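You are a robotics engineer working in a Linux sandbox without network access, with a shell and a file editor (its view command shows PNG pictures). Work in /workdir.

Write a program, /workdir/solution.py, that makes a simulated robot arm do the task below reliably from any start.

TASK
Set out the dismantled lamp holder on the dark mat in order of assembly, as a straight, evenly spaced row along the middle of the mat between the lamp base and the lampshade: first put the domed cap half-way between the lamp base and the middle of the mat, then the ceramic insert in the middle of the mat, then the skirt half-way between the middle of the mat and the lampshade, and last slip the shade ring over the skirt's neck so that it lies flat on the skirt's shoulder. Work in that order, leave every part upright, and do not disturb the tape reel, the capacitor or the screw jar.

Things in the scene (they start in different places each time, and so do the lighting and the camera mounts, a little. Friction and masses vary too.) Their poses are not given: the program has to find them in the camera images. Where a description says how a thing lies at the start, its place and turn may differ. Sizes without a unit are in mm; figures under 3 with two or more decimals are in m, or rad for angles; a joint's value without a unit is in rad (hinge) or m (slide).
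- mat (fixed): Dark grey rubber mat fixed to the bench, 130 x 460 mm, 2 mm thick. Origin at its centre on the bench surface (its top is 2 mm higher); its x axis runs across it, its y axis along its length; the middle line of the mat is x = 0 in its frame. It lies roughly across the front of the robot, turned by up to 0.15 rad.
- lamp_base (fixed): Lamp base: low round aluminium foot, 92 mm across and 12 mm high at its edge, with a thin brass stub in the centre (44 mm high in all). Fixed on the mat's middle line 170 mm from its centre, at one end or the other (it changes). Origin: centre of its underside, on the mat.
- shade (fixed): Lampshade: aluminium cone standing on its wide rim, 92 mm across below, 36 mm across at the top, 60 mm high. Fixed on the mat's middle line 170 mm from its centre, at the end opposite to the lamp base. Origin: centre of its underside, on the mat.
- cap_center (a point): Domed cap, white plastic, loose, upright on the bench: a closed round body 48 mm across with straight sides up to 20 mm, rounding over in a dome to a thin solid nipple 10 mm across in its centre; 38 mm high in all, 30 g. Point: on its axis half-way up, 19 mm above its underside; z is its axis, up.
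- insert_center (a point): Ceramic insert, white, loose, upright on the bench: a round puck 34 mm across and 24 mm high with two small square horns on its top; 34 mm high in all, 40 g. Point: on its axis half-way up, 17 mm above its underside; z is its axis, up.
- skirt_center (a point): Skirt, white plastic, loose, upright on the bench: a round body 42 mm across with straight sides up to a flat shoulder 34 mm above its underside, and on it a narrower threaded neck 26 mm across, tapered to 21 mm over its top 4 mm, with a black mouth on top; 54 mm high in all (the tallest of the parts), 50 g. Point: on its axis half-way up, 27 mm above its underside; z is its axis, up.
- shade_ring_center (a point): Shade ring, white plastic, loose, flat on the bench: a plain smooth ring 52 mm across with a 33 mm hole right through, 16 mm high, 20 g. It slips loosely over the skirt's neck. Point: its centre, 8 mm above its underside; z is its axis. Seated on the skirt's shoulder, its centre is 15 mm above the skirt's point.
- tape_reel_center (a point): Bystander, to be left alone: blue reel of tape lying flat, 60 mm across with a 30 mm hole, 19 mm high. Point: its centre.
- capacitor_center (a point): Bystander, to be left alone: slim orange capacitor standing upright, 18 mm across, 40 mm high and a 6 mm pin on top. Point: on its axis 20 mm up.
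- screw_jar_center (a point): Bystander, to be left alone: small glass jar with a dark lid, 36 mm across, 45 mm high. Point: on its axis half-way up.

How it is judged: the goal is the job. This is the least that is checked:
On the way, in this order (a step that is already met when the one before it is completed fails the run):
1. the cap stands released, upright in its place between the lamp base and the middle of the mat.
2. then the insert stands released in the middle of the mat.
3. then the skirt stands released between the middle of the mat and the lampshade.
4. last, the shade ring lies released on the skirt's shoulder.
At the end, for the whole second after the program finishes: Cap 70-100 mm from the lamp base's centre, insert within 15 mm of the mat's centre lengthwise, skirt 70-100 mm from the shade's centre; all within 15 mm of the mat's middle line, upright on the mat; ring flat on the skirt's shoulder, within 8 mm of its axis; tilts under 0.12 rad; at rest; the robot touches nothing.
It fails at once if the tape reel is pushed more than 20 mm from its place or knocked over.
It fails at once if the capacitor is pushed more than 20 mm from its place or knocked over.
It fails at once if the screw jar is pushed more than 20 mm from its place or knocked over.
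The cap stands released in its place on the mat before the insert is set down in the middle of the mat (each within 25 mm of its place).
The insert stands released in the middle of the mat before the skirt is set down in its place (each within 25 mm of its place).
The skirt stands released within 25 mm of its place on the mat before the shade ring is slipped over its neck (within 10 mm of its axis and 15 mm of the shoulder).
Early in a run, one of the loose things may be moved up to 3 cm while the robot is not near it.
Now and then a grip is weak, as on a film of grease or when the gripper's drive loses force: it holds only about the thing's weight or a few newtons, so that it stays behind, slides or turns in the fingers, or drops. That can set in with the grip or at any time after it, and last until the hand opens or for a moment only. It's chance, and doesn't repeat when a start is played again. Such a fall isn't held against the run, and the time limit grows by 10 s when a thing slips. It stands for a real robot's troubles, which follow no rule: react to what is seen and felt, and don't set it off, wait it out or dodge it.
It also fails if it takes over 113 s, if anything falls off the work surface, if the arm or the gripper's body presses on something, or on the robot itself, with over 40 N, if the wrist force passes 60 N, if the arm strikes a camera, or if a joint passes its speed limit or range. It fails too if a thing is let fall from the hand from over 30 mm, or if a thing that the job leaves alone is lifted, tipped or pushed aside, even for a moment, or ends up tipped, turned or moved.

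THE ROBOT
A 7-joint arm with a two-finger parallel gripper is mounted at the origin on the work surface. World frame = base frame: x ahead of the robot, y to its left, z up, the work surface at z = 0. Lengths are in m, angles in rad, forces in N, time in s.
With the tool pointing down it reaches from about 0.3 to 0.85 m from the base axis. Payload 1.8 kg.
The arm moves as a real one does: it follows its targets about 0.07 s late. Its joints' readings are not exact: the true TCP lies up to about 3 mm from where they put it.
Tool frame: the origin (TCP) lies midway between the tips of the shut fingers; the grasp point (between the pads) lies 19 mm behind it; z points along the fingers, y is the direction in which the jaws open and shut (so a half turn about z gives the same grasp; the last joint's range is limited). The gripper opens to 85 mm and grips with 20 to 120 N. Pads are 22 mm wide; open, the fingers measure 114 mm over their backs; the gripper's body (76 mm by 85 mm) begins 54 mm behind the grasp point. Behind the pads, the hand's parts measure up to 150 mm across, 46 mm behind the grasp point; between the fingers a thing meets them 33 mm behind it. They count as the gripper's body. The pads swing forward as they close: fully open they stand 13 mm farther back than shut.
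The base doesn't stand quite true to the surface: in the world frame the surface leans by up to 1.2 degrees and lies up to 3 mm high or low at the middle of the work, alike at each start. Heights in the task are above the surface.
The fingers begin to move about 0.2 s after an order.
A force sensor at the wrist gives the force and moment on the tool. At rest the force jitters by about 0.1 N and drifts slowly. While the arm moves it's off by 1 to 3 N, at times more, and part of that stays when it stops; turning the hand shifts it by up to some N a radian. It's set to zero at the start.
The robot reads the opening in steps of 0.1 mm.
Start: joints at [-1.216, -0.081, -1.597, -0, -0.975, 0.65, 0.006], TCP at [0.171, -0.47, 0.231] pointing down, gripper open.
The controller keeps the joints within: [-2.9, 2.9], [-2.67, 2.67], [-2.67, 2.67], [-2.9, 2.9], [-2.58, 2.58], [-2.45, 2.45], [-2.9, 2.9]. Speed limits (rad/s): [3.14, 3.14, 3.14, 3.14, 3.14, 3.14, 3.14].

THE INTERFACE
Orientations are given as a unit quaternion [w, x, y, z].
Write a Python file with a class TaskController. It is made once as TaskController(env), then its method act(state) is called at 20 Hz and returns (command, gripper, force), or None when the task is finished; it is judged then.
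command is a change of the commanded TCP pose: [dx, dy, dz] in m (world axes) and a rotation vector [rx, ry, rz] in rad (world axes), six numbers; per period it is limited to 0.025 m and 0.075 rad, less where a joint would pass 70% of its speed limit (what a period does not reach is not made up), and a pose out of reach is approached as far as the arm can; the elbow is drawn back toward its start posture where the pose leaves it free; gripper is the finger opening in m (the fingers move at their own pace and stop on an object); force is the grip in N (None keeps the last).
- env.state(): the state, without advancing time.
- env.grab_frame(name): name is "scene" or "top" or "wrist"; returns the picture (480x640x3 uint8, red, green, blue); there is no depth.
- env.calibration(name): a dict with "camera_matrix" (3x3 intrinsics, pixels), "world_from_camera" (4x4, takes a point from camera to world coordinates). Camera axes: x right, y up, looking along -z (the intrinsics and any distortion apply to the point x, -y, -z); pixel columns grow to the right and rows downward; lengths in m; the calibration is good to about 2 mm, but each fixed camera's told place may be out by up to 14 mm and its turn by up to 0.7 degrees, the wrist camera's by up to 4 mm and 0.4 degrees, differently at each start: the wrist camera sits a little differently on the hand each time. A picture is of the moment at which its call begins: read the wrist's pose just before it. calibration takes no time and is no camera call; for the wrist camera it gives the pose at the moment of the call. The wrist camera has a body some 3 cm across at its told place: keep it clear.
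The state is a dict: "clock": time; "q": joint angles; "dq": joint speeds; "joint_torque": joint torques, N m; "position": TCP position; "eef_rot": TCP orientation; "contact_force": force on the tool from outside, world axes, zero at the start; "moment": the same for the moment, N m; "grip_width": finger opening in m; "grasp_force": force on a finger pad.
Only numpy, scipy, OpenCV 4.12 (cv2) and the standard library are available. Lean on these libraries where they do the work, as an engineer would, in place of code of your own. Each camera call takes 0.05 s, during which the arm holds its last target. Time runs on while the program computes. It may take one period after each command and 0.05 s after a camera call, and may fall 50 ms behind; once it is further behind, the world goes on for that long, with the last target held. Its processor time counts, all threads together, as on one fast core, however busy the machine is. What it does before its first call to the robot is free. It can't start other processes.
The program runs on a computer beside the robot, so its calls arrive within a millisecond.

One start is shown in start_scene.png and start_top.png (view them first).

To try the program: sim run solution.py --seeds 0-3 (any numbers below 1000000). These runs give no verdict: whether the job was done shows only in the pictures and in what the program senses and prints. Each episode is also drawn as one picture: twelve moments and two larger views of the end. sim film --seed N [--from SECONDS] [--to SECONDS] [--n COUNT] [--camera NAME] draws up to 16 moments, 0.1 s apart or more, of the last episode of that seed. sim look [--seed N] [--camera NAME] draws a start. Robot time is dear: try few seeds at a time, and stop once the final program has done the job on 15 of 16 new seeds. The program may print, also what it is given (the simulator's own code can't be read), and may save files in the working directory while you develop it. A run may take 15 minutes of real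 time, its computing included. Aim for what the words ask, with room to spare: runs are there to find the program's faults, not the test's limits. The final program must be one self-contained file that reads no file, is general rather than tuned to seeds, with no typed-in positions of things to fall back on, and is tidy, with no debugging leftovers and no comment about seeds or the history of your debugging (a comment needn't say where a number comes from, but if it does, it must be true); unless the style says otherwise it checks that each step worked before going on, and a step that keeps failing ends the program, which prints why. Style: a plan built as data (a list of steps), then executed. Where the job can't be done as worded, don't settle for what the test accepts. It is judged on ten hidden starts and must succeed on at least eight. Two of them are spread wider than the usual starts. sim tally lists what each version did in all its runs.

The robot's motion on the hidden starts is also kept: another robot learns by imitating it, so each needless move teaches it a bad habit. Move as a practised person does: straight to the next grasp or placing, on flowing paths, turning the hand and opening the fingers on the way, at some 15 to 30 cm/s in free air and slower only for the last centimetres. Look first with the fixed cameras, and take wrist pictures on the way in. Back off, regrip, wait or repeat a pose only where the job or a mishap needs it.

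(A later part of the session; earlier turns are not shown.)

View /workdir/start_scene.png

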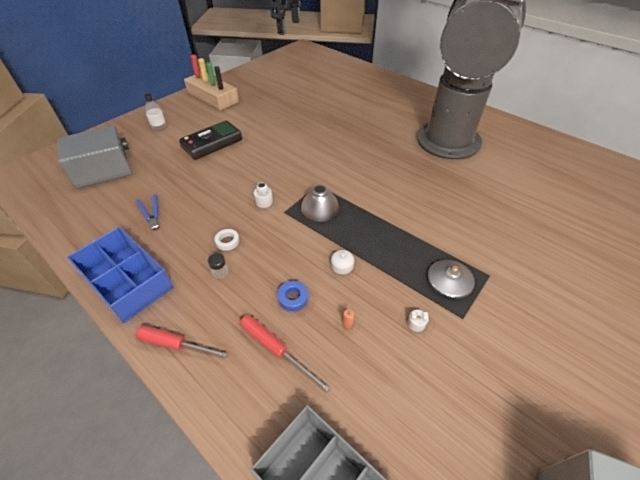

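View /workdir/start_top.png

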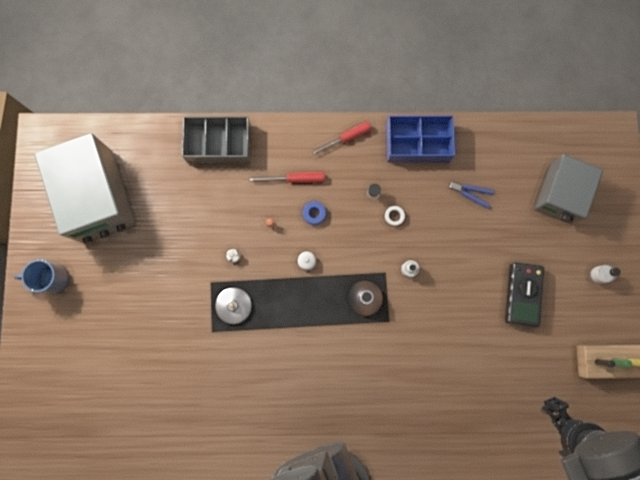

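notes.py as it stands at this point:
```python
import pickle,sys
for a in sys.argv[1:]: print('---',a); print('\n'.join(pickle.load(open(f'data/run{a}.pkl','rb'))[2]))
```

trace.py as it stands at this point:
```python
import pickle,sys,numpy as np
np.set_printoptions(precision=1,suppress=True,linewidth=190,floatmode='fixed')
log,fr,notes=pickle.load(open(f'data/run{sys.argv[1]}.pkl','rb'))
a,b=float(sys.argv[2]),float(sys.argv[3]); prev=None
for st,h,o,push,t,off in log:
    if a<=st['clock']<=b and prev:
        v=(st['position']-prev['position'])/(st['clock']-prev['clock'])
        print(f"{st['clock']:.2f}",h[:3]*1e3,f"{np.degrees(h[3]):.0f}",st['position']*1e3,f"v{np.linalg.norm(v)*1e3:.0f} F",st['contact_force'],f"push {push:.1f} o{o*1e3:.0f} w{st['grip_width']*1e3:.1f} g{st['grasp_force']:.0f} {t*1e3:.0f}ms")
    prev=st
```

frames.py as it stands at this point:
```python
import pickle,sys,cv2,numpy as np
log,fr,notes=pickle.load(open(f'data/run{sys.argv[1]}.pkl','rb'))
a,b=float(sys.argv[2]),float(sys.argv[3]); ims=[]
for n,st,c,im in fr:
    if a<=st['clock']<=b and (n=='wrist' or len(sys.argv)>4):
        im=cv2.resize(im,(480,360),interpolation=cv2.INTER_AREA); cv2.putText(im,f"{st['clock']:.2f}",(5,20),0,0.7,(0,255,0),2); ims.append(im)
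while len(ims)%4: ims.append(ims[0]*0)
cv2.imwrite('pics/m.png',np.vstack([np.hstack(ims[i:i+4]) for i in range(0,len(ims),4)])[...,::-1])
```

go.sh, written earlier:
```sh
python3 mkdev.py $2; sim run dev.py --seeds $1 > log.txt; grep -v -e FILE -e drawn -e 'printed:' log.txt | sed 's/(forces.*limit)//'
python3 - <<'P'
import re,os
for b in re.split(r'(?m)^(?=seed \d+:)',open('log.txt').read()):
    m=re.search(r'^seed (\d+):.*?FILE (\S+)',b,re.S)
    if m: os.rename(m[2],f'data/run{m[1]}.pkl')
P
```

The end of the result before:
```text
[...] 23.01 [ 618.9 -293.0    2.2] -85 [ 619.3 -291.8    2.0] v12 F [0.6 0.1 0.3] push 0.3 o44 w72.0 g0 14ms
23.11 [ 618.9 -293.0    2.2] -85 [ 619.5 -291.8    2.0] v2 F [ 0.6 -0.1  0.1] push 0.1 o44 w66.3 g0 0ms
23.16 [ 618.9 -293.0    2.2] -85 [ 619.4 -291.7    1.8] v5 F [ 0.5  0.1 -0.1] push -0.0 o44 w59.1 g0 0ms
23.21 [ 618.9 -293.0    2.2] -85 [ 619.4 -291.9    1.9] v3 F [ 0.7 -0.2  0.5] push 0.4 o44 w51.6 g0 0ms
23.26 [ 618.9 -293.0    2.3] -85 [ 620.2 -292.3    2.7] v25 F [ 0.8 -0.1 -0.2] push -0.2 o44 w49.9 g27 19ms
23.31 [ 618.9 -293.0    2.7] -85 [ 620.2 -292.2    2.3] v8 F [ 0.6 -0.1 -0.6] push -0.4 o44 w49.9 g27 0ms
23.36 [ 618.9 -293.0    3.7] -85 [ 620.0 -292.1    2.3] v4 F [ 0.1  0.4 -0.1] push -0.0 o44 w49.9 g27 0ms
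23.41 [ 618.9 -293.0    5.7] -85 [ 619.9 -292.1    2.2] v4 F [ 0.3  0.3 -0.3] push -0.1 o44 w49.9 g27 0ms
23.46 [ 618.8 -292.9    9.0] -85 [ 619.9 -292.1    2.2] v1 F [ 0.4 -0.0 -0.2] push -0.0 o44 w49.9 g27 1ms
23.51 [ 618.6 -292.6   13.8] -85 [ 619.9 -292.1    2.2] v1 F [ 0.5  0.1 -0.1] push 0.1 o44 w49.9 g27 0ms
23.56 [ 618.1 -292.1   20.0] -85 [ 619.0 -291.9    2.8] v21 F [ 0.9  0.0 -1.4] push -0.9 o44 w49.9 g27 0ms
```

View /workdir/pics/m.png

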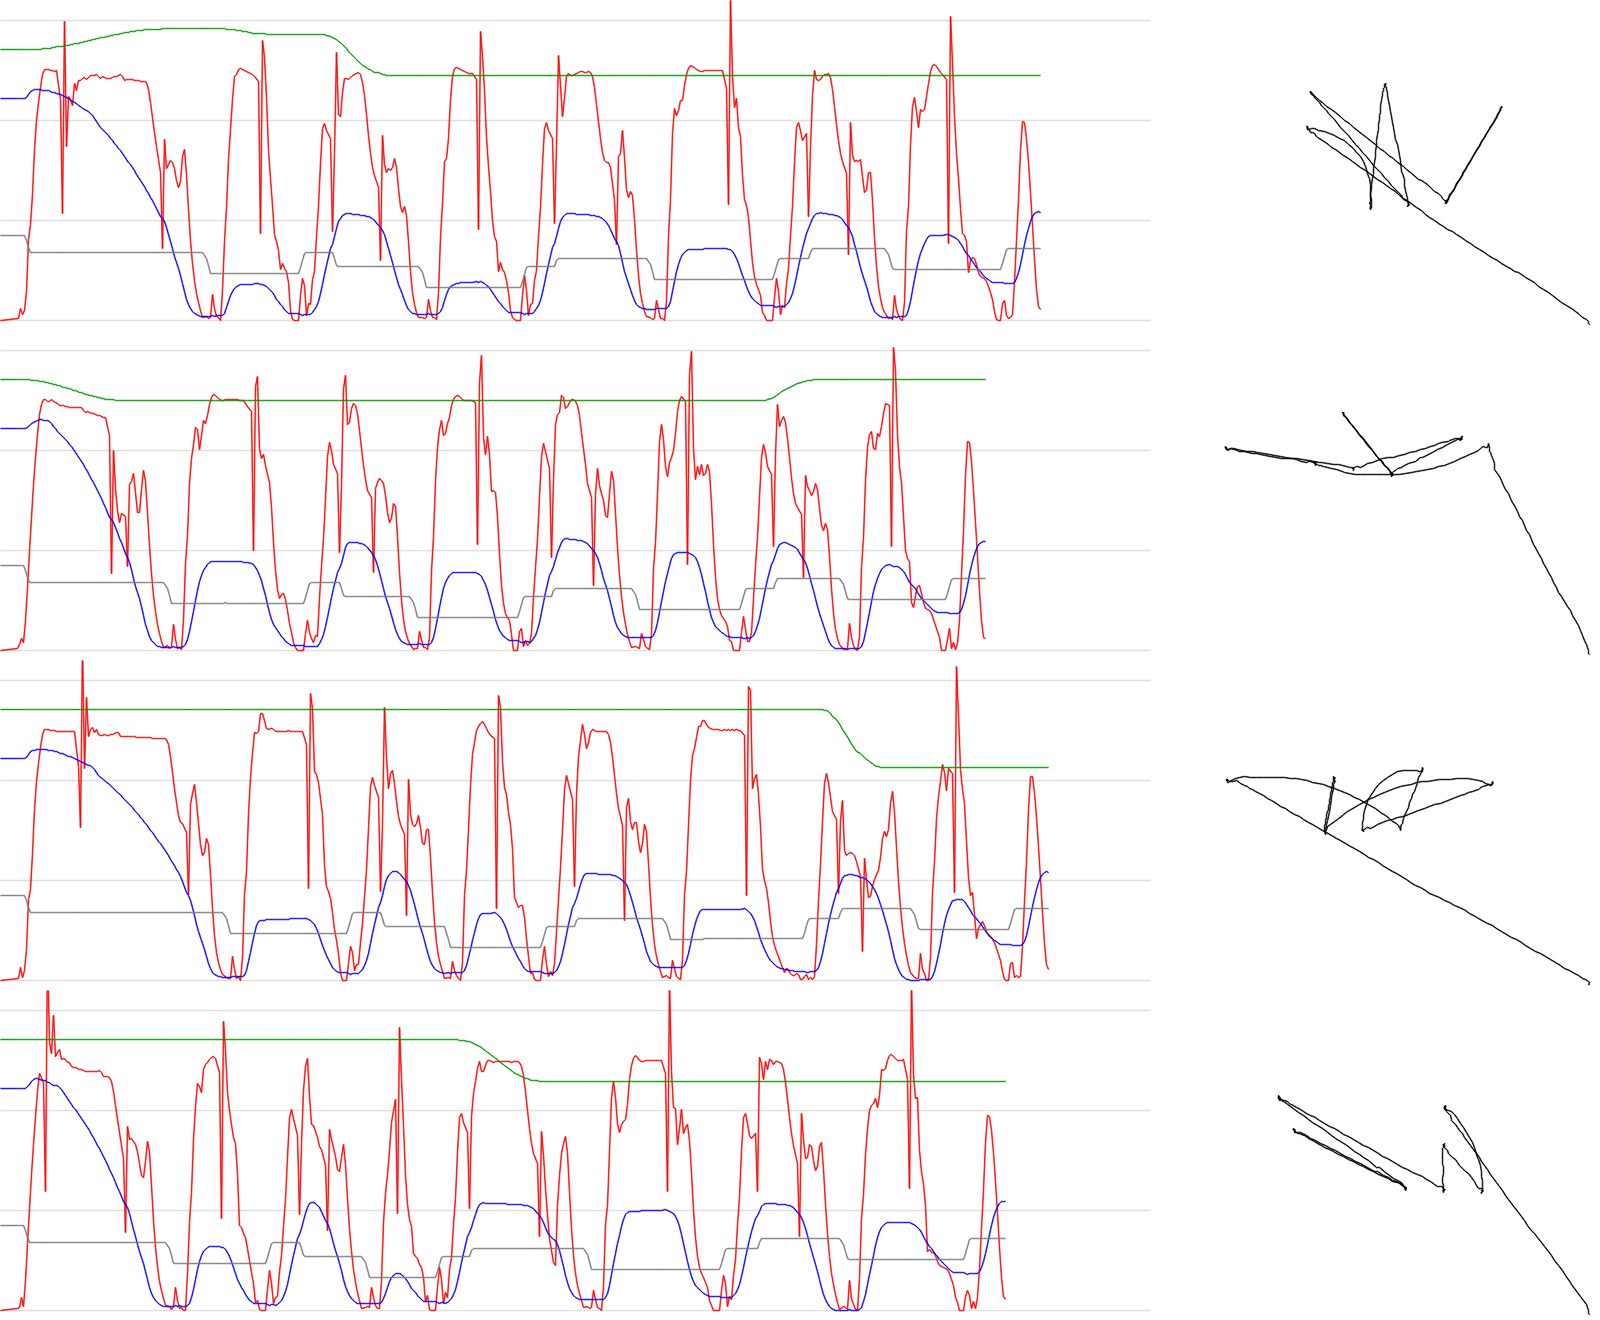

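```bash
cd /workdir; python3 notes.py 22 | tail -14 | cut -c1-200; python3 trace.py 22 19 20.7 | cut -c1-130; python3 trace.py 22 22.6 23.3 | cut -c1-130;  python3 frames.py 22 18 26
```

View /workdir/pics/m.png

```text
13.30 let go at [512.9  39.6   8.5] push 7.5 w 32.7
14.20 see z56 mat [512.2  39.    2.6] [   0.2   -0.4 -177.5] True cap[0.4 0.4 0.2] insert[ 1.1 -0.5 -1. ] ring[-1.2  0.  -0.6]
15.45 see z103 mat [512.2  38.9   2.6] [   0.2   -0.4 -177.4] True skirt[-1.8  3.  -0.1]
16.75 closed skirt gap 86 [-0.3  0.  11.7]
18.50 grip skirt [-0.3  0.  11.7] -> (array([-0.3,  0. , 11.7]), 'tilt 0.01') 
18.50 see z71 mat [512.4  38.9   2.9] [   0.2   -0.4 -177.5] True cap[-0.2 -0.2 -0.7] insert[-0.  -0.1  0.3]
19.85 let go at [508.7 123.7   9.4] push 0.5 w 41.5
20.80 see z74 mat [512.2  38.8   2.6] [   0.3   -0.5 -177.4] True insert[0.4 0.  0.7] ring[-0.5 -0.4 -1.2] skirt[-0.4  0.1 -1.3]
21.40 see z105 mat [512.3  38.8   2.8] [   0.3   -0.5 -177.4] True insert[-0.1 -0.3 -0. ] ring[-0.1 -0.1  0.7] skirt[-0.1 -0.1  0.3]
22.95 closed ring gap 17 [0.3 0.  1.2]
23.70 grip ring [0.3 0.  1.2] -> (array([-0.5,  0.3,  2.6]), 'tilt 0.03') 
23.70 see z71 mat [512.4  38.8   2.9] [   0.3   -0.5 -177.4] True skirt[ 0.1  0.2 -0.2]
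25.00 let go at [507.9 123.6  36.3] push 10.2 w 51.2
26.25 see z108 mat [512.2  39.2   2.5] [   0.3   -0.6 -177.4] True insert[-0.2  0.3 -0.6] ring[-0.7 -0.8 -0.5]
19.00 [508.8 123.3  27.8] -70 [509.8 122.3  41.4] v154 F [-2.8 -0.8 -0.3] push 0.3 o34 w41.5 g12 0ms
19.05 [508.7 123.5  24.4] -70 [509.4 124.1  36.1] v111 F [-1.7 -0.3 -0.7] push -0.1 o34 w41.5 g12 0ms
19.10 [508.7 123.5  21.6] -70 [509.7 124.5  31.1] v100 F [ 0.7 -1.0 -0.3] push 0.2 o34 w41.5 g12 0ms
19.15 [508.7 123.5  19.4] -70 [509.2 124.3  26.5] v92 F [ 0.0 -0.7 -0.6] push -0.0 o34 w41.5 g12 0ms
19.20 [508.7 123.5  17.4] -70 [508.5 124.1  22.7] v78 F [-0.9  0.3 -0.6] push -0.1 o34 w41.5 g12 0ms
19.25 [508.7 123.5  15.8] -70 [508.3 124.2  19.8] v59 F [-0.5 -0.5 -1.2] push -0.5 o34 w41.5 g12 0ms
19.30 [508.7 123.5  14.6] -70 [508.6 124.1  17.6] v44 F [-0.4  0.0 -0.5] push 0.2 o34 w41.5 g12 0ms
19.35 [508.7 123.5  13.6] -70 [508.8 124.1  15.9] v35 F [ 0.3 -0.3 -0.8] push -0.1 o34 w41.5 g12 0ms
19.40 [508.7 123.5  12.8] -70 [508.8 124.2  14.4] v29 F [-0.3  0.4 -1.4] push -0.5 o34 w41.5 g12 0ms
19.45 [508.7 123.5  12.1] -70 [508.6 124.1  13.3] v24 F [-0.7  0.2 -0.7] push 0.2 o34 w41.5 g12 0ms
19.50 [508.7 123.5  11.5] -70 [508.6 124.1  12.3] v18 F [-0.1 -0.0 -0.7] push 0.1 o34 w41.5 g12 0ms
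19.55 [508.7 123.5  11.0] -70 [508.6 124.2  11.7] v13 F [-0.4  0.1  1.1] push 1.6 o34 w41.5 g12 1ms
19.60 [508.7 123.5  10.6] -70 [508.6 124.0  11.3] v8 F [-0.7  0.1  1.5] push 1.9 o34 w41.5 g12 1ms
19.65 [508.7 123.5  10.5] -70 [508.7 123.8  10.8] v12 F [-0.7 -0.2  1.5] push 1.7 o34 w41.5 g13 0ms
19.70 [508.7 123.5  10.2] -70 [508.7 123.8  10.3] v11 F [-0.7 -0.1  1.5] push 1.5 o34 w41.5 g13 0ms
19.75 [508.7 123.5  10.0] -70 [508.7 123.8   9.9] v7 F [-0.6  0.2  1.3] push 1.1 o34 w41.5 g12 0ms
19.80 [508.7 123.5   9.6] -70 [508.7 123.7   9.7] v5 F [-0.6  0.2  1.1] push 0.7 o34 w41.5 g12 1ms
19.85 [508.7 123.5   9.6] -70 [508.7 123.7   9.4] v5 F [-0.6 -0.2  1.1] push 0.5 o62 w41.5 g12 0ms
19.90 [508.7 123.5   9.6] -70 [508.8 123.7   9.1] v7 F [-0.2  0.0  1.2] push 0.5 o62 w41.5 g12 0ms
19.95 [508.7 123.5   9.6] -70 [508.7 123.7   8.8] v6 F [-0.2 -0.0  1.0] push 0.2 o62 w41.6 g12 0ms
20.00 [508.7 123.5   9.6] -70 [508.8 123.7   8.8] v1 F [-0.3 -0.3  0.7] push -0.1 o62 w41.6 g12 0ms
20.05 [508.7 123.5   9.6] -70 [508.7 123.7   8.8] v1 F [-0.2 -0.1  0.8] push 0.0 o62 w41.6 g12 0ms
20.10 [508.7 123.5   9.7] -70 [508.6 123.6   8.6] v4 F [-0.3 -0.2 -0.3] push -0.8 o62 w47.5 g0 5ms
20.15 [508.7 123.5  10.1] -70 [508.4 123.6   8.4] v6 F [-0.3 -0.3 -0.2] push -0.5 o62 w54.7 g0 0ms
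20.20 [508.7 123.5  11.1] -70 [508.4 123.6   8.5] v1 F [-0.3 -0.2 -0.2] push -0.4 o62 w61.3 g0 1ms
20.25 [508.7 123.5  13.1] -70 [508.5 123.6   8.5] v3 F [-0.3 -0.1  0.1] push -0.1 o62 w62.0 g0 0ms
20.30 [508.7 123.5  16.4] -70 [508.5 123.6   8.5] v1 F [-0.2 -0.2 -0.1] push -0.2 o62 w62.0 g0 0ms
20.35 [508.7 123.5  21.2] -70 [508.3 123.5   8.5] v4 F [ 0.5  0.2 -0.5] push -0.5 o62 w62.0 g0 0ms
20.40 [508.7 123.5  27.4] -70 [507.0 123.2   9.8] v36 F [ 0.1 -0.1 -0.5] push -0.4 o62 w62.0 g0 0ms
20.45 [508.7 123.5  34.7] -70 [505.2 122.8  13.3] v80 F [-1.1  0.6 -1.3] push -0.8 o62 w62.0 g0 0ms
20.50 [508.7 123.5  42.7] -70 [503.7 122.5  18.9] v116 F [-0.3  0.0 -1.2] push -0.6 o62 w62.0 g0 0ms
20.55 [508.8 123.5  51.1] -70 [504.1 122.5  26.9] v159 F [-0.4  0.4 -0.6] push 0.0 o62 w62.0 g0 0ms
20.60 [509.3 123.4  59.5] -70 [505.9 123.0  36.5] v197 F [ 0.3 -0.2 -0.1] push 0.4 o62 w62.0 g0 0ms
20.65 [510.4 123.2  67.8] -71 [507.8 123.5  46.7] v207 F [ 2.3 -0.1  0.8] push 1.1 o62 w62.0 g0 0ms
20.70 [512.5 122.8  75.5] -72 [509.1 123.8  56.5] v198 F [-0.2  0.5  0.3] push 0.5 o62 w62.0 g0 0ms
22.60 [627.4 102.1   0.9] -125 [627.2 102.1   2.6] v37 F [-1.1  1.4 -0.0] push 0.1 o44 w72.0 g0 0ms
22.65 [627.4 102.1   0.6] -125 [627.4 102.1   1.4] v25 F [-0.1  1.6 -0.5] push -0.2 o44 w72.0 g0 2ms
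22.70 [627.4 102.1   0.6] -125 [627.5 102.2   0.6] v15 F [-0.1  1.4 -0.4] push -0.1 o44 w72.0 g0 0ms
22.75 [627.4 102.1   0.6] -125 [627.5 102.1   0.3] v8 F [-0.3  1.4 -0.3] push -0.0 o44 w72.0 g0 16ms
22.85 [627.4 102.1   0.6] -125 [627.7 102.2   0.4] v3 F [-0.6  1.2  0.2] push 0.4 o44 w66.3 g0 0ms
22.90 [627.4 102.1   0.6] -125 [627.8 102.2   0.4] v2 F [-0.6  1.4  0.0] push 0.2 o44 w59.1 g0 0ms
22.95 [627.4 102.1   0.7] -125 [627.7 102.2   0.3] v2 F [-1.3  0.8 19.1] push 19.0 o44 w51.7 g20 19ms
23.00 [627.4 102.1   1.1] -125 [628.8 102.3   1.1] v27 F [1.0 1.3 0.7] push 0.4 o44 w51.2 g26 1ms
23.05 [627.4 102.1   2.1] -125 [628.6 102.3   0.6] v11 F [0.4 1.1 9.8] push 9.3 o44 w51.2 g27 0ms
23.10 [627.3 102.1   4.1] -125 [628.3 102.2   0.7] v7 F [-0.1  1.1  2.2] push 1.5 o44 w51.2 g26 0ms
23.15 [627.2 102.1   7.4] -125 [628.3 102.2   0.7] v0 F [-0.4  1.2  2.4] push 1.6 o44 w51.2 g26 0ms
23.20 [627.0 102.2  12.2] -125 [628.3 102.2   0.7] v0 F [-0.3  1.0  1.6] push 0.6 o44 w51.2 g26 0ms
23.25 [626.4 102.3  18.3] -125 [627.3 102.1   1.1] v23 F [ 1.0  1.5 -0.9] push -1.4 o44 w51.2 g26 1ms
23.30 [625.3 102.5  25.5] -125 [623.7 101.5   3.5] v88 F [-0.4  1.8 -1.9] push -1.8 o44 w51.2 g26 0ms
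```

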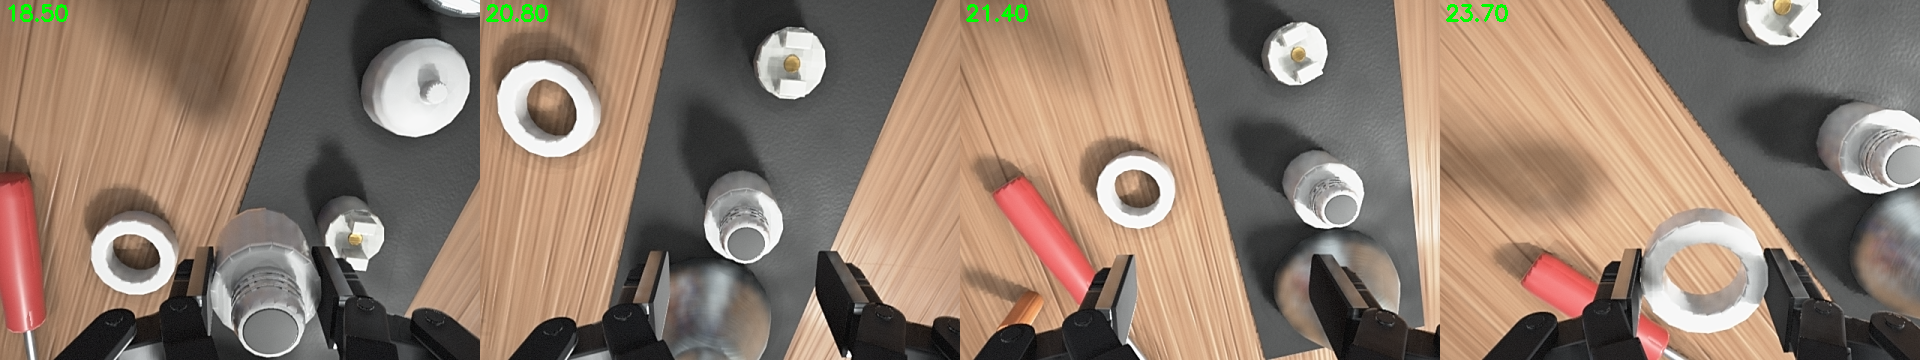

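```bash
cd /workdir && cat solution.py | sed -n 1,720p
```

```bash
cd /workdir && cat go.sh ed.py; ls; sim tally
```

```text
"""Lay out a dismantled lamp holder in a row on the mat and seat its shade ring.

The fixed cameras find the mat and the things. The wrist camera, calibrated on the finger pads,
refines them in passing by fitting their outlines. Each step of PLAN is one pick and one placing
along smooth arches, checked by finger opening, grip force, touch and a picture afterwards.
Motions are generators that yield one command per control period.
"""
import copy
import itertools
from collections import Counter, deque
from dataclasses import dataclass, field

import cv2
import numpy as np
from scipy.ndimage import gaussian_filter1d, uniform_filter1d
from scipy.optimize import linear_sum_assignment
from scipy.spatial.transform import Rotation

cv2.setNumThreads(1)

MM = 1e-3
UP = np.array([0.0, 0.0, 1.0])

# ---------------------------------------------------------------- the plan


@dataclass(frozen=True)
class Step:
    """Pick up a part and set it down on the mat's middle line, or on another part."""
    part: str
    along: float = 0.0      # from the middle of the mat toward the lamp base
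    onto: str = ""


LAMP_END = 170 * MM
PLAN = [
    Step("cap", along=LAMP_END / 2),
    Step("insert", along=0.0),
    Step("skirt", along=-LAMP_END / 2),
    Step("ring", onto="skirt"),
]
PLACING_TOLERANCE = 7 * MM      # for a part to count as placed
KEEPING_TOLERANCE = 11 * MM     # for it to be left alone from then on
ATTEMPTS = 7

# ---------------------------------------------------------------- the things


@dataclass(frozen=True)
class Shape:
    """A solid of revolution; lengths in m, heights from its underside."""
    colour: str
    sections: tuple      # convex pieces, each an array of (radius, height)
    hole: tuple = ()     # (radius, height) circles that bound what is not of its colour

    @property
    def surface(self):
        return rings(np.vstack(self.sections))

    @property
    def radius(self):
        return max(s[:, 0].max() for s in self.sections)

    @property
    def height(self):
        return max(s[:, 1].max() for s in self.sections)


def shape(colour, *sections, hole=()):
    return Shape(colour, tuple(np.array(s) * MM for s in sections), tuple(np.array(hole) * MM))


# Profiles in mm, as the things show in the pictures: the rims are faceted, and of the jar only the lid shows.
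SHAPES = {
    "cap": shape("white", [(23.6, 0), (23.6, 20), (21.8, 25), (17, 29), (5, 32)], [(5, 30), (5, 38)]),
    "insert": shape("white", [(16.5, 0), (16.5, 24)], [(9, 24), (9, 34)]),
    "skirt": shape("white", [(21, 0), (21, 34)], [(13, 34), (13, 50), (10.5, 54)], hole=[(9, 54)]),
    "ring": shape("white", [(25.6, 0), (25.6, 16)], hole=[(16.4, 0), (16.4, 16)]),
    "reel": shape("blue", [(29.5, 0), (29.5, 19)], hole=[(14.8, 0), (14.8, 19)]),
    "capacitor": shape("orange", [(9, 0), (9, 40)], [(1, 40), (1, 46)]),
    "jar": shape("dark", [(17, 38), (17, 45)]),
}
SEATED_RING = shape("white", [(25.6, 0), (25.6, 16)], [(21, -34), (21, 0)], [(13, 16), (10.5, 20)])
MAT_HALF = np.array([65, 230]) * MM
MAT_THICKNESS = 2 * MM
PARTS = ("ring", "cap", "insert", "skirt")      # the easiest to tell from the others first
BYSTANDERS = ("reel", "capacitor", "jar")
SHOULDER_HEIGHT = 34 * MM
CLUTTER_HEIGHT = 30 * MM
# Width across the jaws, and height of the TCP above the part's underside.
GRASPS = {"cap": (48 * MM, 4 * MM), "insert": (34 * MM, 6 * MM), "skirt": (42 * MM, 12 * MM),
          "ring": (52 * MM, 1.5 * MM)}
# Where along its axis a part that has fallen over is gripped.
SIDE_GRASPS = {"cap": 15 * MM, "insert": 17 * MM, "skirt": 22 * MM}
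# Cylinders (place along the mat, radius, height) around the lamp base and the shade.
LAMP_CYLINDERS = [(LAMP_END, 0.046, 0.016), (LAMP_END, 0.03, 0.026), (LAMP_END, 0.014, 0.044),
                  (-LAMP_END, 0.046, 0.02), (-LAMP_END, 0.039, 0.04), (-LAMP_END, 0.03, 0.06)]

CIRCLE = np.column_stack([f(np.linspace(0, 2 * np.pi, 40, endpoint=False)) for f in (np.cos, np.sin)])
PAD_HALF_WIDTH = 11 * MM
PAD_LENGTH = 38 * MM
FINGER_THICKNESS = 15 * MM


def pad_setback(opening):
    """How far the finger tips stand behind the TCP: 0 when shut, 13 mm when fully open."""
    link, shut = 57 * MM, -0.103
    return link * (np.sqrt(1 - shut ** 2) - np.sqrt(1 - (shut + opening / 2 / link) ** 2))


@dataclass
class Pose:
    p: np.ndarray
    R: np.ndarray = field(default_factory=lambda: np.eye(3))

    def apply(self, points):
        return np.asarray(points) @ self.R.T + self.p

    def __matmul__(self, other):
        return Pose(self.apply(other.p), self.R @ other.R)

    def inverse(self):
        return Pose(-self.p @ self.R, self.R.T)

    def nudged(self, twist):
        """Shifted and turned about its own origin, both along the world's axes."""
        return Pose(self.p + twist[:3], Rotation.from_rotvec(twist[3:]).as_matrix() @ self.R)

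    def twist_to(self, other):
        return np.r_[other.p - self.p, Rotation.from_matrix(other.R @ self.R.T).as_rotvec()]

    @property
    def tilt(self):
        return np.arccos(np.clip(self.R[2, 2], -1, 1))


def turn(axis, angle):
    return Rotation.from_euler(axis, angle).as_matrix()


# ---------------------------------------------------------------- pictures

def colour_strength(pixels, colour):
    """How strongly RGB pixels show a colour, on a scale like that of the pixels."""
    r, g, b = np.moveaxis(pixels.astype(np.float32), -1, 0)
    if colour == "white":
        return np.maximum(np.minimum(r, b) - np.abs(r - b), 0)
    if colour == "blue":
        return np.maximum(b - r, 0)
    if colour == "orange":
        return 3 * np.clip(np.minimum(r - g, 3 * (g - b)), 0, None)
    if colour == "dark":
        return np.maximum(255 - r - 2 * np.abs(r - b), 0)
    if colour == "grey":
        return 255 - 500 * np.abs(r - b) / (r + 10) - r / 3
    if colour == "black":
        return 255 - r
    raise ValueError(colour)


class View:
    """A picture with the camera that took it."""

    def __init__(self, image, calibration):
        self.image = image
        self.K = np.asarray(calibration["camera_matrix"])
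        T = np.asarray(calibration["world_from_camera"])
        self.camera = Pose(T[:3, 3].copy(), T[:3, :3] * [1, -1, -1])
        self.free = np.ones(image.shape[:2], np.uint8)
        self.tool = None                # for the wrist camera: the tool's pose and velocity twist
        self.motion = np.zeros(6)
        self.blur = 0.0                 # in pixels, of things on the bench

    def project(self, points):
        q = (points - self.camera.p) @ self.camera.R @ self.K.T
        return q[..., :2] / np.maximum(q[..., 2:], 0.01)

    def on_level(self, pixels, z):
        """World points at height z seen at these pixels."""
        rays = np.insert(np.asarray(pixels, float), 2, 1, axis=-1) @ np.linalg.inv(self.K).T @ self.camera.R.T
        return self.camera.p + rays * (z - self.camera.p[2]) / rays[..., 2:]

    def scale(self, point):
        """Pixels per metre at a point."""
        return self.K[0, 0] / max((point - self.camera.p) @ self.camera.R[:, 2], 0.01)

    def sample(self, pixels):
        return cv2.remap(self.image, pixels.astype(np.float32), None, cv2.INTER_LINEAR,
                         borderMode=cv2.BORDER_REPLICATE)

    def shows(self, pixels):
        return cv2.remap(self.free, pixels.astype(np.float32), None, cv2.INTER_NEAREST) > 0

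    def hide(self, points):
        hull = cv2.convexHull(self.project(points).round().astype(np.int32))
        cv2.fillConvexPoly(self.free, hull, 0)

    def hide_fingers(self, tool, opening):
        y, tip = opening / 2, -pad_setback(opening)
        boxes = [(PAD_HALF_WIDTH + MM, (y - MM, y + FINGER_THICKNESS + MM), (tip + MM, tip - PAD_LENGTH)),
                 (15 * MM, (y - MM, y + 40 * MM), (tip - PAD_LENGTH + 2 * MM, -75 * MM))]
        for side in (-1, 1):
            for x, ys, zs in boxes:
                self.hide(tool.apply([(i * x, side * j, k) for i in (-1, 1) for j in ys for k in zs]))


def rings(profile):
    """Points on the circles given as (radius, height) around the z axis."""
    return np.vstack([np.column_stack([r * CIRCLE, np.full(len(CIRCLE), z)]) for r, z in profile])


def hull_of(view, points):
    """The points on the outline of a convex body, and their pixels."""
    pixels = view.project(points).astype(np.float32)
    order = cv2.convexHull(pixels, returnPoints=False).ravel()
    return points[order], pixels[order]


def inside(polygon, pixels):
    edges = np.roll(polygon, -1, axis=0) - polygon
    to = pixels[:, None] - polygon
    return (edges[:, 0] * to[..., 1] - edges[:, 1] * to[..., 0] > 0).all(axis=1)


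def outline(view, solid, pose, spacing=5.0):
    """World points on a thing's outline, with image normals that point out of its colour."""
    bodies = [hull_of(view, pose.apply(rings(s))) for s in solid.sections]
    holes = [hull_of(view, pose.apply(rings([c]))) for c in solid.hole if pose.tilt < 1]
    all_points, all_normals = [], []
    for group, sign in ((bodies, 1), (holes, -1)):
        for index, (points, pixels) in enumerate(group):
            edges = np.roll(pixels, -1, axis=0) - pixels
            lengths = np.linalg.norm(edges, axis=1) + 1e-9
            ends = np.cumsum(lengths)
            along = np.linspace(0, ends[-1], int(np.clip(ends[-1] / spacing, 16, 90)), endpoint=False)
            i = np.searchsorted(ends, along)
            share = (1 - (ends[i] - along) / lengths[i])[:, None]
            at = points[i] + share * (np.roll(points, -1, axis=0) - points)[i]
            normals = sign * edges[i, ::-1] * [1, -1] / lengths[i, None]
            keep = np.ones(len(at), bool)
            for other, (_, polygon) in enumerate(group):
                if other != index:
                    keep &= inside(polygon, view.project(at)) == (sign < 0)
            all_points.append(at[keep])
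            all_normals.append(normals[keep])
    return np.vstack(all_points), np.vstack(all_normals)


def straight_edges(view, pose, edges, count):
    """Like outline, for edges given as (start, end, outward direction) in a pose's frame."""
    edges = np.asarray(edges, float)
    share = np.linspace(0, 1, count)[:, None, None]
    points = pose.apply((edges[:, 0] + share * (edges[:, 1] - edges[:, 0])).reshape(-1, 3))
    pixels = view.project(points)
    along, out = (view.project(points + 1e-3 * np.tile(d, (count, 1)) @ pose.R.T) - pixels
                  for d in (edges[:, 1] - edges[:, 0], edges[:, 2]))
    normals = along[:, ::-1] * [1, -1] / (np.linalg.norm(along, axis=1, keepdims=True) + 1e-12)
    return points, normals * np.sign((normals * out).sum(axis=1, keepdims=True))


@dataclass
class Fit:
    pose: Pose
    information: np.ndarray
    support: float      # share of the visible outline that lies on an edge
    visible: float      # share of the outline that is in view


def fit_outline(view, colour, model, prior, information, reaches, start=None, blur=0.0):
    """Move a model's outline onto the picture's edges (robust Gauss-Newton with a prior).

    model(pose) gives outline points and normals; reaches are the search ranges in pixels.
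    """
    pose = start or prior
    smoothing, noise = 0.7 + blur / 4, 1.5 + blur / 2
    for reach in np.add(reaches, blur / 4):
        points, normals = model(pose)
        pixels = view.project(points)
        steps = np.arange(-int(reach + smoothing) - 2, int(reach + smoothing) + 3)
        lines = pixels[:, None] + steps[:, None] * normals[:, None]
        free = view.shows(lines)
        seen = free[:, len(steps) // 2]
        if seen.sum() < 8:
            return Fit(pose, information, 0.0, 0.0)
        strength = gaussian_filter1d(colour_strength(view.sample(lines), colour), smoothing, mode="nearest")
        drop = (0.5 + smoothing) * (strength[:, :-2] - strength[:, 2:]) * (free[:, :-2] & free[:, 2:])
        best = 1 + np.argmax(drop[:, 1:-1] * (1 - 0.5 * (steps[2:-2] / reach) ** 2), axis=1)
        before, peak, after = (drop[np.arange(len(drop)), best + k] for k in (-1, 0, 1))
        vertex = (before - after) / np.minimum(2 * (before - 2 * peak + after), -1e-6)
        offsets = steps[1:-1][best] + np.clip(vertex, -1, 1)
        found = seen & (peak > 15)

        depth = (points - view.camera.p) @ view.camera.R[:, 2]
        pull = np.column_stack([normals * view.K[0, 0], -(normals * (pixels - view.K[:2, 2])).sum(axis=1)])
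        pull = pull @ view.camera.R.T / np.maximum(depth, 0.01)[:, None]
        J = np.hstack([pull, np.cross(points - pose.p, pull)])
        strayed = prior.twist_to(pose)
        twist = np.zeros(6)
        for width in np.geomspace(reach, max(reach / 5, 1.0), 5):
            weights = found / (1 + ((offsets - J @ twist) / width) ** 2) ** 2 / noise ** 2
            total = information + J.T @ (weights[:, None] * J)
            twist = np.linalg.solve(total, J.T @ (weights * offsets) - information @ strayed)
        pose = pose.nudged(twist)
    tolerance = np.maximum(1.8, 0.8 * MM * view.K[0, 0] / depth) + blur / 8
    agree = found & (np.abs(offsets - J @ twist) < tolerance)
    return Fit(pose, total, agree.sum() / seen.sum(), seen.mean())


def best_fit(view, solid, priors, information, reaches, blur=0.0):
    """The best fit of a thing's outline from several starts, of which the first is the likeliest."""
    fits = []
    for prior in priors:
        fits.append(fit_outline(view, solid.colour, lambda pose: outline(view, solid, pose), prior,
                                information, reaches, blur=blur))
        if fits[-1].support > 0.82:
            break
    return max(fits, key=lambda fit: fit.support + 0.06 * (fit is fits[0]))


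def spread(*sigmas):
    """The information matrix of independent errors."""
    return np.diag(1 / np.square(sigmas))


def match(view, solid, guess, reach):
    """Best place within reach of a guess for a thing's rendered picture: (score, pose)."""
    middle = guess.apply([0, 0, solid.height / 2])
    scale = view.scale(middle)
    step = max(1.0, scale * 1.6 * MM)
    centre = view.project(middle)
    bodies, holes = ([(hull_of(view, guess.apply(rings(s)))[1] - centre) / step for s in group]
                     for group in (solid.sections, [[c] for c in solid.hole if guess.tilt < 1]))
    half = np.ceil(np.abs(np.vstack(bodies)).max(axis=0) + 6 * MM * scale / step).astype(int)
    if half.max() > 80:
        return 0.0, guess
    fine = 4

    def draw(polygon):
        canvas = np.zeros(fine * (2 * half[::-1] + 1), np.uint8)
        corners = (fine * (polygon + half + 0.5) - 0.5).round().astype(np.int32)
        return cv2.fillConvexPoly(canvas, corners, 1)

    template = np.max([draw(b) for b in bodies], axis=0)
    if holes:
        template -= np.min([template] + [draw(h) for h in holes], axis=0)
    template = cv2.resize(template.astype(np.float32), tuple(2 * half + 1), interpolation=cv2.INTER_AREA)
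    template = cv2.GaussianBlur(template, (0, 0), 0.7 / step)

    travel = int(np.ceil(reach * scale / step))
< truncated lines 350-441 >
...([x, y, 0.0])), tile / 2) for x in xs for y in ys]
    found.sort(key=lambda m: -m[0])
    return sorted((match(view, solid, pose, 6 * MM) for _, pose in found[:4]), key=lambda m: -m[0])


def apart(a, b):
    """Horizontal distance."""
    return np.linalg.norm(a[..., :2] - b[..., :2], axis=-1)


class World:
    """The believed poses of the mat and of the things on the bench.

    The fixed cameras see well how things lie relative to the mat; the wrist camera ties the mat,
    and whatever else it sees, to the arm.
    """

    def __init__(self, top, scene):
        seen = find_mat(top)
        self.mat = Pose(top.on_level(top.project(seen.p), MAT_THICKNESS),
                        turn("z", np.arctan2(seen.R[1, 0], seen.R[0, 0])))
        self.picture_lag = 0.005    # half the wrist camera's exposure time
        self.doubt = np.linalg.inv(spread(0.012, 0.012, 0.003, 0.008, 0.008, 0.01, 0.006))   # of mat and lag
        self.mat_pinned = False
        self.mat_seen_by = {"top": seen, "scene": fit_mat(scene, self.mat, FIXED_CAMERA_ERROR, 0.06).pose}
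        top, scene = self.aligned(top, "top"), self.aligned(scene, "scene")
        self.poses = {}
        self.identify(PARTS, top, scene)
        if missing := [name for name in PARTS if name not in self.poses]:
            raise Failure(f"not to be seen: {', '.join(missing)}")
        self.identify(BYSTANDERS, top, scene)
        bias = [match(scene, SHAPES[name], self.poses[name], 12 * MM)[1].p - self.poses[name].p for name in PARTS]
        self.mat_seen_by["scene"].p += np.median(bias, axis=0)
        self.seen_close = set()     # things that the wrist camera has seen
        self.placed = set()         # parts that it has seen in their places
        self.clutter = self.mat.inverse().apply(self.find_clutter(top))

    def aligned(self, view, camera):
        """A fixed camera's view, moved so that it sees the mat where it is believed to be."""
        view.camera = self.mat @ self.mat_seen_by[camera].inverse() @ view.camera
        return view

    def without_known(self, view, names):
        """A copy of a view in which the lamp base, the shade and the named things are hidden."""
        view = copy.deepcopy(view)
        for y in (LAMP_END, -LAMP_END):
            view.hide(self.mat.apply(rings([(46 * MM, 0), (46 * MM, 12 * MM), (18 * MM, 60 * MM)]) + [0, y, 0]))
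        for name in names:
            view.hide(self.poses[name].apply(1.1 * SHAPES[name].surface))
        return view

    def identify(self, names, top, scene):
        """Give each named thing the place that both cameras like best, no two of them the same place."""
        top = self.without_known(top, self.poses)
        rest, places = copy.deepcopy(top), []
        for name in names:
            matches = search(rest, SHAPES[name])
            rest.hide(matches[0][1].apply(rings([(25 * MM, 0), (25 * MM, 40 * MM)])))
            for _, pose in matches[:3]:
                if all(apart(pose.p, place.p) > 26 * MM for place in places):
                    places.append(pose)
        above = [[match(top, SHAPES[name], place, 10 * MM) for place in places] for name in names]
        scores = np.array([[score + 0.7 * match(scene, SHAPES[name], pose, 10 * MM)[0] for score, pose in row]
                           for name, row in zip(names, above)])
        for i, j in zip(*linear_sum_assignment(scores, maximize=True)):
            if above[i][j][0] > 0.6:
                self.poses[names[i]] = above[i][j][1]

    def find_clutter(self, top):
        """Points on whatever else lies on the bench, told from the wood by its colour."""
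        picture, points = plan_view(top, CLUTTER_HEIGHT / 2, 4 * MM)
        warmth = np.log((picture[..., 0] + 4.0) / (picture[..., 2] + 4.0)).astype(np.float32)
        wood = np.median(warmth)
        around = cv2.medianBlur(np.clip(100 * warmth / wood, 0, 255).astype(np.uint8), 25) * wood / 100
        cooler = (warmth < around - 0.3 * wood) | (warmth < 0.3 * wood)
        warmer = (warmth > 1.5 * wood).astype(np.uint8)
        odd = cooler | (cv2.morphologyEx(warmer, cv2.MORPH_OPEN, np.ones((3, 3), np.uint8)) > 0)
        odd &= (np.abs(self.mat.inverse().apply(points)[..., :2]) > MAT_HALF + 12 * MM).any(axis=2)
        for name, pose in self.poses.items():
            odd &= apart(points, pose.p) > SHAPES[name].radius + 14 * MM
        odd = cv2.dilate(odd.astype(np.uint8), np.ones((2, 2), np.uint8))[::2, ::2]
        return points[::2, ::2][odd > 0]

    def resting(self, point):
        """The pose of a thing that stands upright on the bench or the mat below a point."""
        x, y, _ = self.mat.inverse().apply(point)
        on_mat = abs(x) < MAT_HALF[0] and abs(y) < MAT_HALF[1]
        return Pose(self.mat.apply([x, y, 0 if on_mat else -MAT_THICKNESS]), self.mat.R)

    def target(self, step):
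        if step.onto:
            return self.poses[step.onto] @ Pose(UP * SHOULDER_HEIGHT)
        return self.mat @ Pose(np.array([0, step.along, 0]))

    def done(self, step):
        pose, target = self.poses[step.part], self.target(step)
        tolerance = KEEPING_TOLERANCE if step.part in self.placed else PLACING_TOLERANCE
        return apart(pose.p, target.p) < tolerance and abs(pose.p[2] - target.p[2]) < 6 * MM and pose.tilt < 0.12

    def lift(self, part):
        """Note that a part is in the hand: it has to be placed anew, and covers nothing."""
        self.placed.discard(part)
        self.poses[part] = self.resting(self.poses[part].p)

    def distance(self, a, b):
        return apart(self.poses[a].p, self.poses[b].p)

    def is_raised(self, pose):
        return pose.p[2] > self.resting(pose.p).p[2] + SHOULDER_HEIGHT / 2

    def obstacles(self, without=()):
        """Upright cylinders (x, y, radius, top) around the known things."""
        rows = [(*self.mat.apply([0, y, 0])[:2], r, self.mat.p[2] + h) for y, r, h in LAMP_CYLINDERS]
        for name, pose in self.poses.items():
            if name not in without:
                solid = SHAPES[name]
                points = pose.apply(solid.surface)
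                middle = pose.apply(UP * solid.height / 2)
                rows.append((*middle[:2], apart(points, middle).max() + MM, points[:, 2].max()))
        return np.array(rows)

    def clutter_near(self, point, distance):
        points = self.mat.apply(self.clutter)
        points = points[apart(points, point) < distance, :2]
        return np.column_stack([points, np.tile([3 * MM, CLUTTER_HEIGHT], (len(points), 1))])

    def move_mat(self, pose):
        change = pose @ self.mat.inverse()
        self.mat = pose
        for name in self.poses.keys() - self.seen_close:
            self.poses[name] = change @ self.poses[name]

    def mat_end_shows(self, view):
        """Whether a picture would show enough of an end of the mat, and of its sides, to pin it down."""
        pixels = view.project(straight_edges(view, self.mat, mat_edges(), 14)[0]).reshape(14, -1, 2)
        shown = view.shows(pixels) & (np.abs(pixels - view.K[:2, 2]) < [290, 200]).all(axis=2)
        return shown[:, -2:].sum() >= 7 and shown.mean() > 0.12

    def see_mat(self, view):
        """A Kalman update of the mat's pose and of the picture lag, which shifts it with the hand's motion."""
        velocity, spin = view.motion[:3], view.motion[3:]
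        H = np.column_stack([np.eye(6), np.r_[velocity + np.cross(spin, self.mat.p - view.tool.p), spin]])
        self.doubt[:3, :3] += np.eye(3) * (0.3 * MM) ** 2
        expected = H @ self.doubt @ H.T + np.diag(np.square([0.6 * MM] * 3 + [0.005, 0.005, 0.002]))
        information = np.linalg.inv(expected)
        fit = fit_mat(view, self.mat, information, 7 * MM if self.mat_pinned else 38 * MM)
        if fit.support > 0.7 and fit.visible > 0.08:
            gain = self.doubt @ H.T @ information
            change = gain @ self.mat.twist_to(fit.pose)
            self.doubt -= gain @ (expected - np.linalg.inv(fit.information)) @ gain.T
            self.move_mat(self.mat.nudged(change[:6]))
            self.picture_lag = np.clip(self.picture_lag + change[6], 0, 0.025)
            self.mat_pinned |= bool(np.sqrt(np.trace(self.doubt[:2, :2])) < 3.5 * MM)

    def in_sight(self, view, name, share=0.7):
        """Whether most of a thing would show in a picture, were it where it is believed to be."""
        points = self.poses[name].apply(rings(SHAPES[name].sections[0][:2]))
        return view.shows(view.project(points)[None]).mean() > share

    def is_free(self, point, name):
        """Whether no other thing is believed to be at a point; the ring and the skirt may share one."""
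        return all(apart(point, pose.p) > 26 * MM for other, pose in self.poses.items()
                   if other != name and {name, other} != {"ring", "skirt"})

    def locate(self, view, name, guess, reach, enough=0.65):
        """The pose of an upright thing within reach of a guess, from a wrist picture, or None."""
        seated = name == "ring" and self.is_raised(guess)
        solid = SEATED_RING if seated else SHAPES[name]
        score, pose = match(view, solid, guess, 8 * MM if seated else reach)
        if apart(pose.p, guess.p) > 20 * MM:
            score, pose = match(view, solid, pose, 8 * MM)
        if score < (0.72 if name in BYSTANDERS and apart(pose.p, guess.p) > 10 * MM else 0.5):
            return None
        prior = pose if seated else self.resting(pose.p)
        # A side in shadow draws the match toward the lit top, so try some starts nearer the camera too.
        toward = np.r_[view.camera.p[:2] - prior.p[:2], 0, 0, 0, 0] / (view.camera.p[2] - prior.p[2])
        information = spread(0.01, 0.01, 1.2 * MM if name in PARTS else 1e-4, 1e-4, 1e-4, 1e-4)
        fit = best_fit(view, solid, [prior.nudged(toward * d * MM) for d in (0, 7, 14, -7)], information,
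                       (8, 4, 3), view.blur)
        good = fit.support > (enough if name in PARTS else 0.45) and fit.visible > 0.6
        return fit.pose if good and self.is_free(fit.pose.p, name) else None

    def lying(self, name, middle, heading):
        """The pose of a part that lies on its side, its top toward a heading."""
        solid, R = SHAPES[name], turn("z", heading) @ turn("y", np.pi / 2)
        return Pose(self.resting(middle).p + solid.radius * UP - R[:, 2] * solid.height / 2, R)

    def locate_lying(self, view, name, point, reach):
        """The pose of a part that lies on its side within reach of a point, or None."""
        solid = SHAPES[name]
        headings = np.linspace(0, 2 * np.pi, 18, endpoint=False)
        _, pose = max((match(view, solid, self.lying(name, point, h), reach) for h in headings[::2]),
                      key=lambda m: m[0])
        point = pose.apply(UP * solid.height / 2)
        matches = sorted((match(view, solid, self.lying(name, point, h), 12 * MM) for h in headings),
                         key=lambda m: -m[0])
        fits = [best_fit(view, solid, [pose], spread(0.01, 0.01, 0.001, 1e-4, 1e-4, 0.3), (12, 8, 4, 3))
                for score, pose in matches[:6] if score > 0.5]
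        best = max(fits, key=lambda fit: fit.support, default=None)
        return best.pose if best and best.support > 0.6 else None

    def spot(self, view, part, reach):
        """Look in a wrist picture for a part that may have fallen; gives whether it was found."""
        last = self.resting(self.poses[part].apply(UP * SHAPES[part].height / 2))
        step = next(step for step in PLAN if step.part == part)
        pose = step.onto and self.locate(view, part, self.target(step), reach)
        if not pose:
            view = self.without_known(view, self.see_things(view, self.poses.keys() - {part}))
            pose = (self.locate(view, part, last, reach, enough=0.8)
                    or (part != "ring" and self.locate_lying(view, part, last.p, reach))
                    or self.locate(view, part, last, reach))
        if pose:
            self.poses[part] = pose
        return bool(pose)

    def spot_from_afar(self, view, part):
        """Take the best match of a part that is not another known thing for its place."""
        score, pose = search(self.without_known(view, self.poses.keys() - {part}), SHAPES[part])[0]
        if score < 0.5:
            raise Failure(f"the {part} is nowhere to be seen")
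        self.poses[part] = self.resting(pose.p)

    def see_things(self, view, names):
        """Update the named things from a wrist picture; gives the names of those that were found."""
        reach = 40 * MM if self.mat_pinned else 55 * MM
        hidden = {"skirt"} if self.is_raised(self.poses["ring"]) else set()
        found = {name: pose for name in sorted(names - hidden)
                 if self.in_sight(view, name) and (pose := self.locate(view, name, self.poses[name], reach))}
        shifts = [(found[name].p - self.poses[name].p)[:2] for name in found.keys() - self.seen_close]
        self.poses.update(found)
        self.seen_close.update(found)
        self.placed.update(step.part for step in PLAN if step.part in found and self.done(step))
        if shifts and not self.mat_pinned:
            gain = self.doubt[:2, :2] @ np.linalg.inv(self.doubt[:2, :2] + np.eye(2) * (4 * MM) ** 2)
            self.move_mat(self.mat.nudged(np.r_[gain @ np.median(shifts, axis=0), 0, 0, 0, 0]))
        return set(found)

    def see_from_afar(self, view, names):
        """Follow things that a fixed camera clearly shows to have been moved; gives those it shows at all."""
        found = set()
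        for name in names:
            old = self.poses[name]
            score, pose = match(view, SHAPES[name], old, 38 * MM)
            if score > 0.6 and apart(pose.p, old.p) < 9 * MM:
                found.add(name)
            elif score > 0.85 and old.tilt < 0.12 and self.is_free(pose.p, name):
                found.add(name)
                self.poses[name] = self.resting(pose.p)
        return found


# ---------------------------------------------------------------- paths

# A hand pose is a vector: TCP x, y, z, yaw of the tool's x axis, pitch about the jaws' axis.
FREE_SPEED = 0.25
LIFT_SPEED = 0.17
LOOK_SPEED = 0.16
TURN_SPEEDS = np.array([1.1, 0.55])     # in yaw and in pitch
ACCELERATION = 0.7
SWAY_PERIOD = 0.27      # smoothing over this time keeps the arm from swaying
LOOK_HEIGHT = 0.105
SEARCH_HEIGHT = 0.15
WRIST_RANGE = 2.6


def tool_pose(hand):
    return Pose(hand[:3].copy(), Rotation.from_euler("ZYX", [hand[3], hand[4], np.pi]).as_matrix())


def smoothstep(u):
    u = np.clip(u, 0, 1)
    return u * u * (3 - 2 * u)


def finger_gaps(hands, opening, cylinders):
    """Sideways and upward gaps between the fingers and each cylinder, for each hand pose."""
    offset = cylinders[None, :, :2] - hands[:, None, :2]
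    cos, sin = np.cos(hands[:, 3:4]), np.sin(hands[:, 3:4])
    across, along = offset[..., 0] * cos + offset[..., 1] * sin, offset[..., 1] * cos - offset[..., 0] * sin
    rise = cylinders[:, 3] - hands[:, 2:3]
```

```text
python3 mkdev.py $2; sim run dev.py --seeds $1 > log.txt; grep -v -e FILE -e drawn -e 'printed:' log.txt | sed 's/(forces.*limit)//'
python3 - <<'P'
import re,os
for b in re.split(r'(?m)^(?=seed \d+:)',open('log.txt').read()):
    m=re.search(r'^seed (\d+):.*?FILE (\S+)',b,re.S)
    if m: os.rename(m[2],f'data/run{m[1]}.pkl')
P
s=open('solution.py').read()
def rep(a,b):
    global s
    assert s.count(a)>=1,a
    s=s.replace(a,b)
def between(a,b,new):
    global s
    i=s.index(a); j=s.index(b,i) if b else len(s)
    s=s[:i]+new+s[j:]
def save(): open('solution.py','w').write(s)
audit.py
data
dev.py
drop.py
ed.py
frames.py
go.sh
lay.py
log.txt
mkdev.py
notes.py
part1.py
part2.py
pics
plot.py
probe.py
probe2.py
replay.py
solution.py
start_scene.png
start_top.png
t1.py
t2.py
t3.py
t4.py
t5.py
t6.py
t7.py
t8.py
trace.py
vis.py
weak.py
version 1, probe.py: 1 runs, on seeds 0; peak wrist force 1 N, highest fall 0 mm, largest shift of a thing to be left alone 0 mm
version 2, probe.py: 23 runs, on seeds 1-23; peak wrist force 1 N, highest fall 0 mm, largest shift of a thing to be left alone 0 mm
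version 3, probe2.py: 2 runs, on seeds 0-1; peak wrist force 3 N, highest fall 0 mm, largest shift of a thing to be left alone 0 mm
version 4, dev.py: 2 runs, on seeds 0-1; peak wrist force 20 N, highest fall 1 mm, largest shift of a thing to be left alone 0 mm
version 5, dev.py: 4 runs, on seeds 0-3; peak wrist force 8 N, highest fall 0 mm, largest shift of a thing to be left alone 0 mm
version 6, dev.py: 12 runs, on seeds 4-15; peak wrist force 20 N, highest fall 0 mm, largest shift of a thing to be left alone 0 mm
version 7, dev.py: 4 runs, on seeds 20-23; peak wrist force 62 N, highest fall 54 mm, largest shift of a thing to be left alone 0 mm
version 8, dev.py: 3 runs, on seeds 24-26; peak wrist force 24 N, highest fall 0 mm, largest shift of a thing to be left alone 0 mm
version 9, dev.py: 4 runs, on seeds 27-30; peak wrist force 31 N, highest fall 70 mm, largest shift of a thing to be left alone 0 mm
version 10, dev.py: 6 runs, on seeds 9,11,15,19,22,25; peak wrist force 16 N, highest fall 0 mm, largest shift of a thing to be left alone 0 mm
The program as it stands hasn't run.
```

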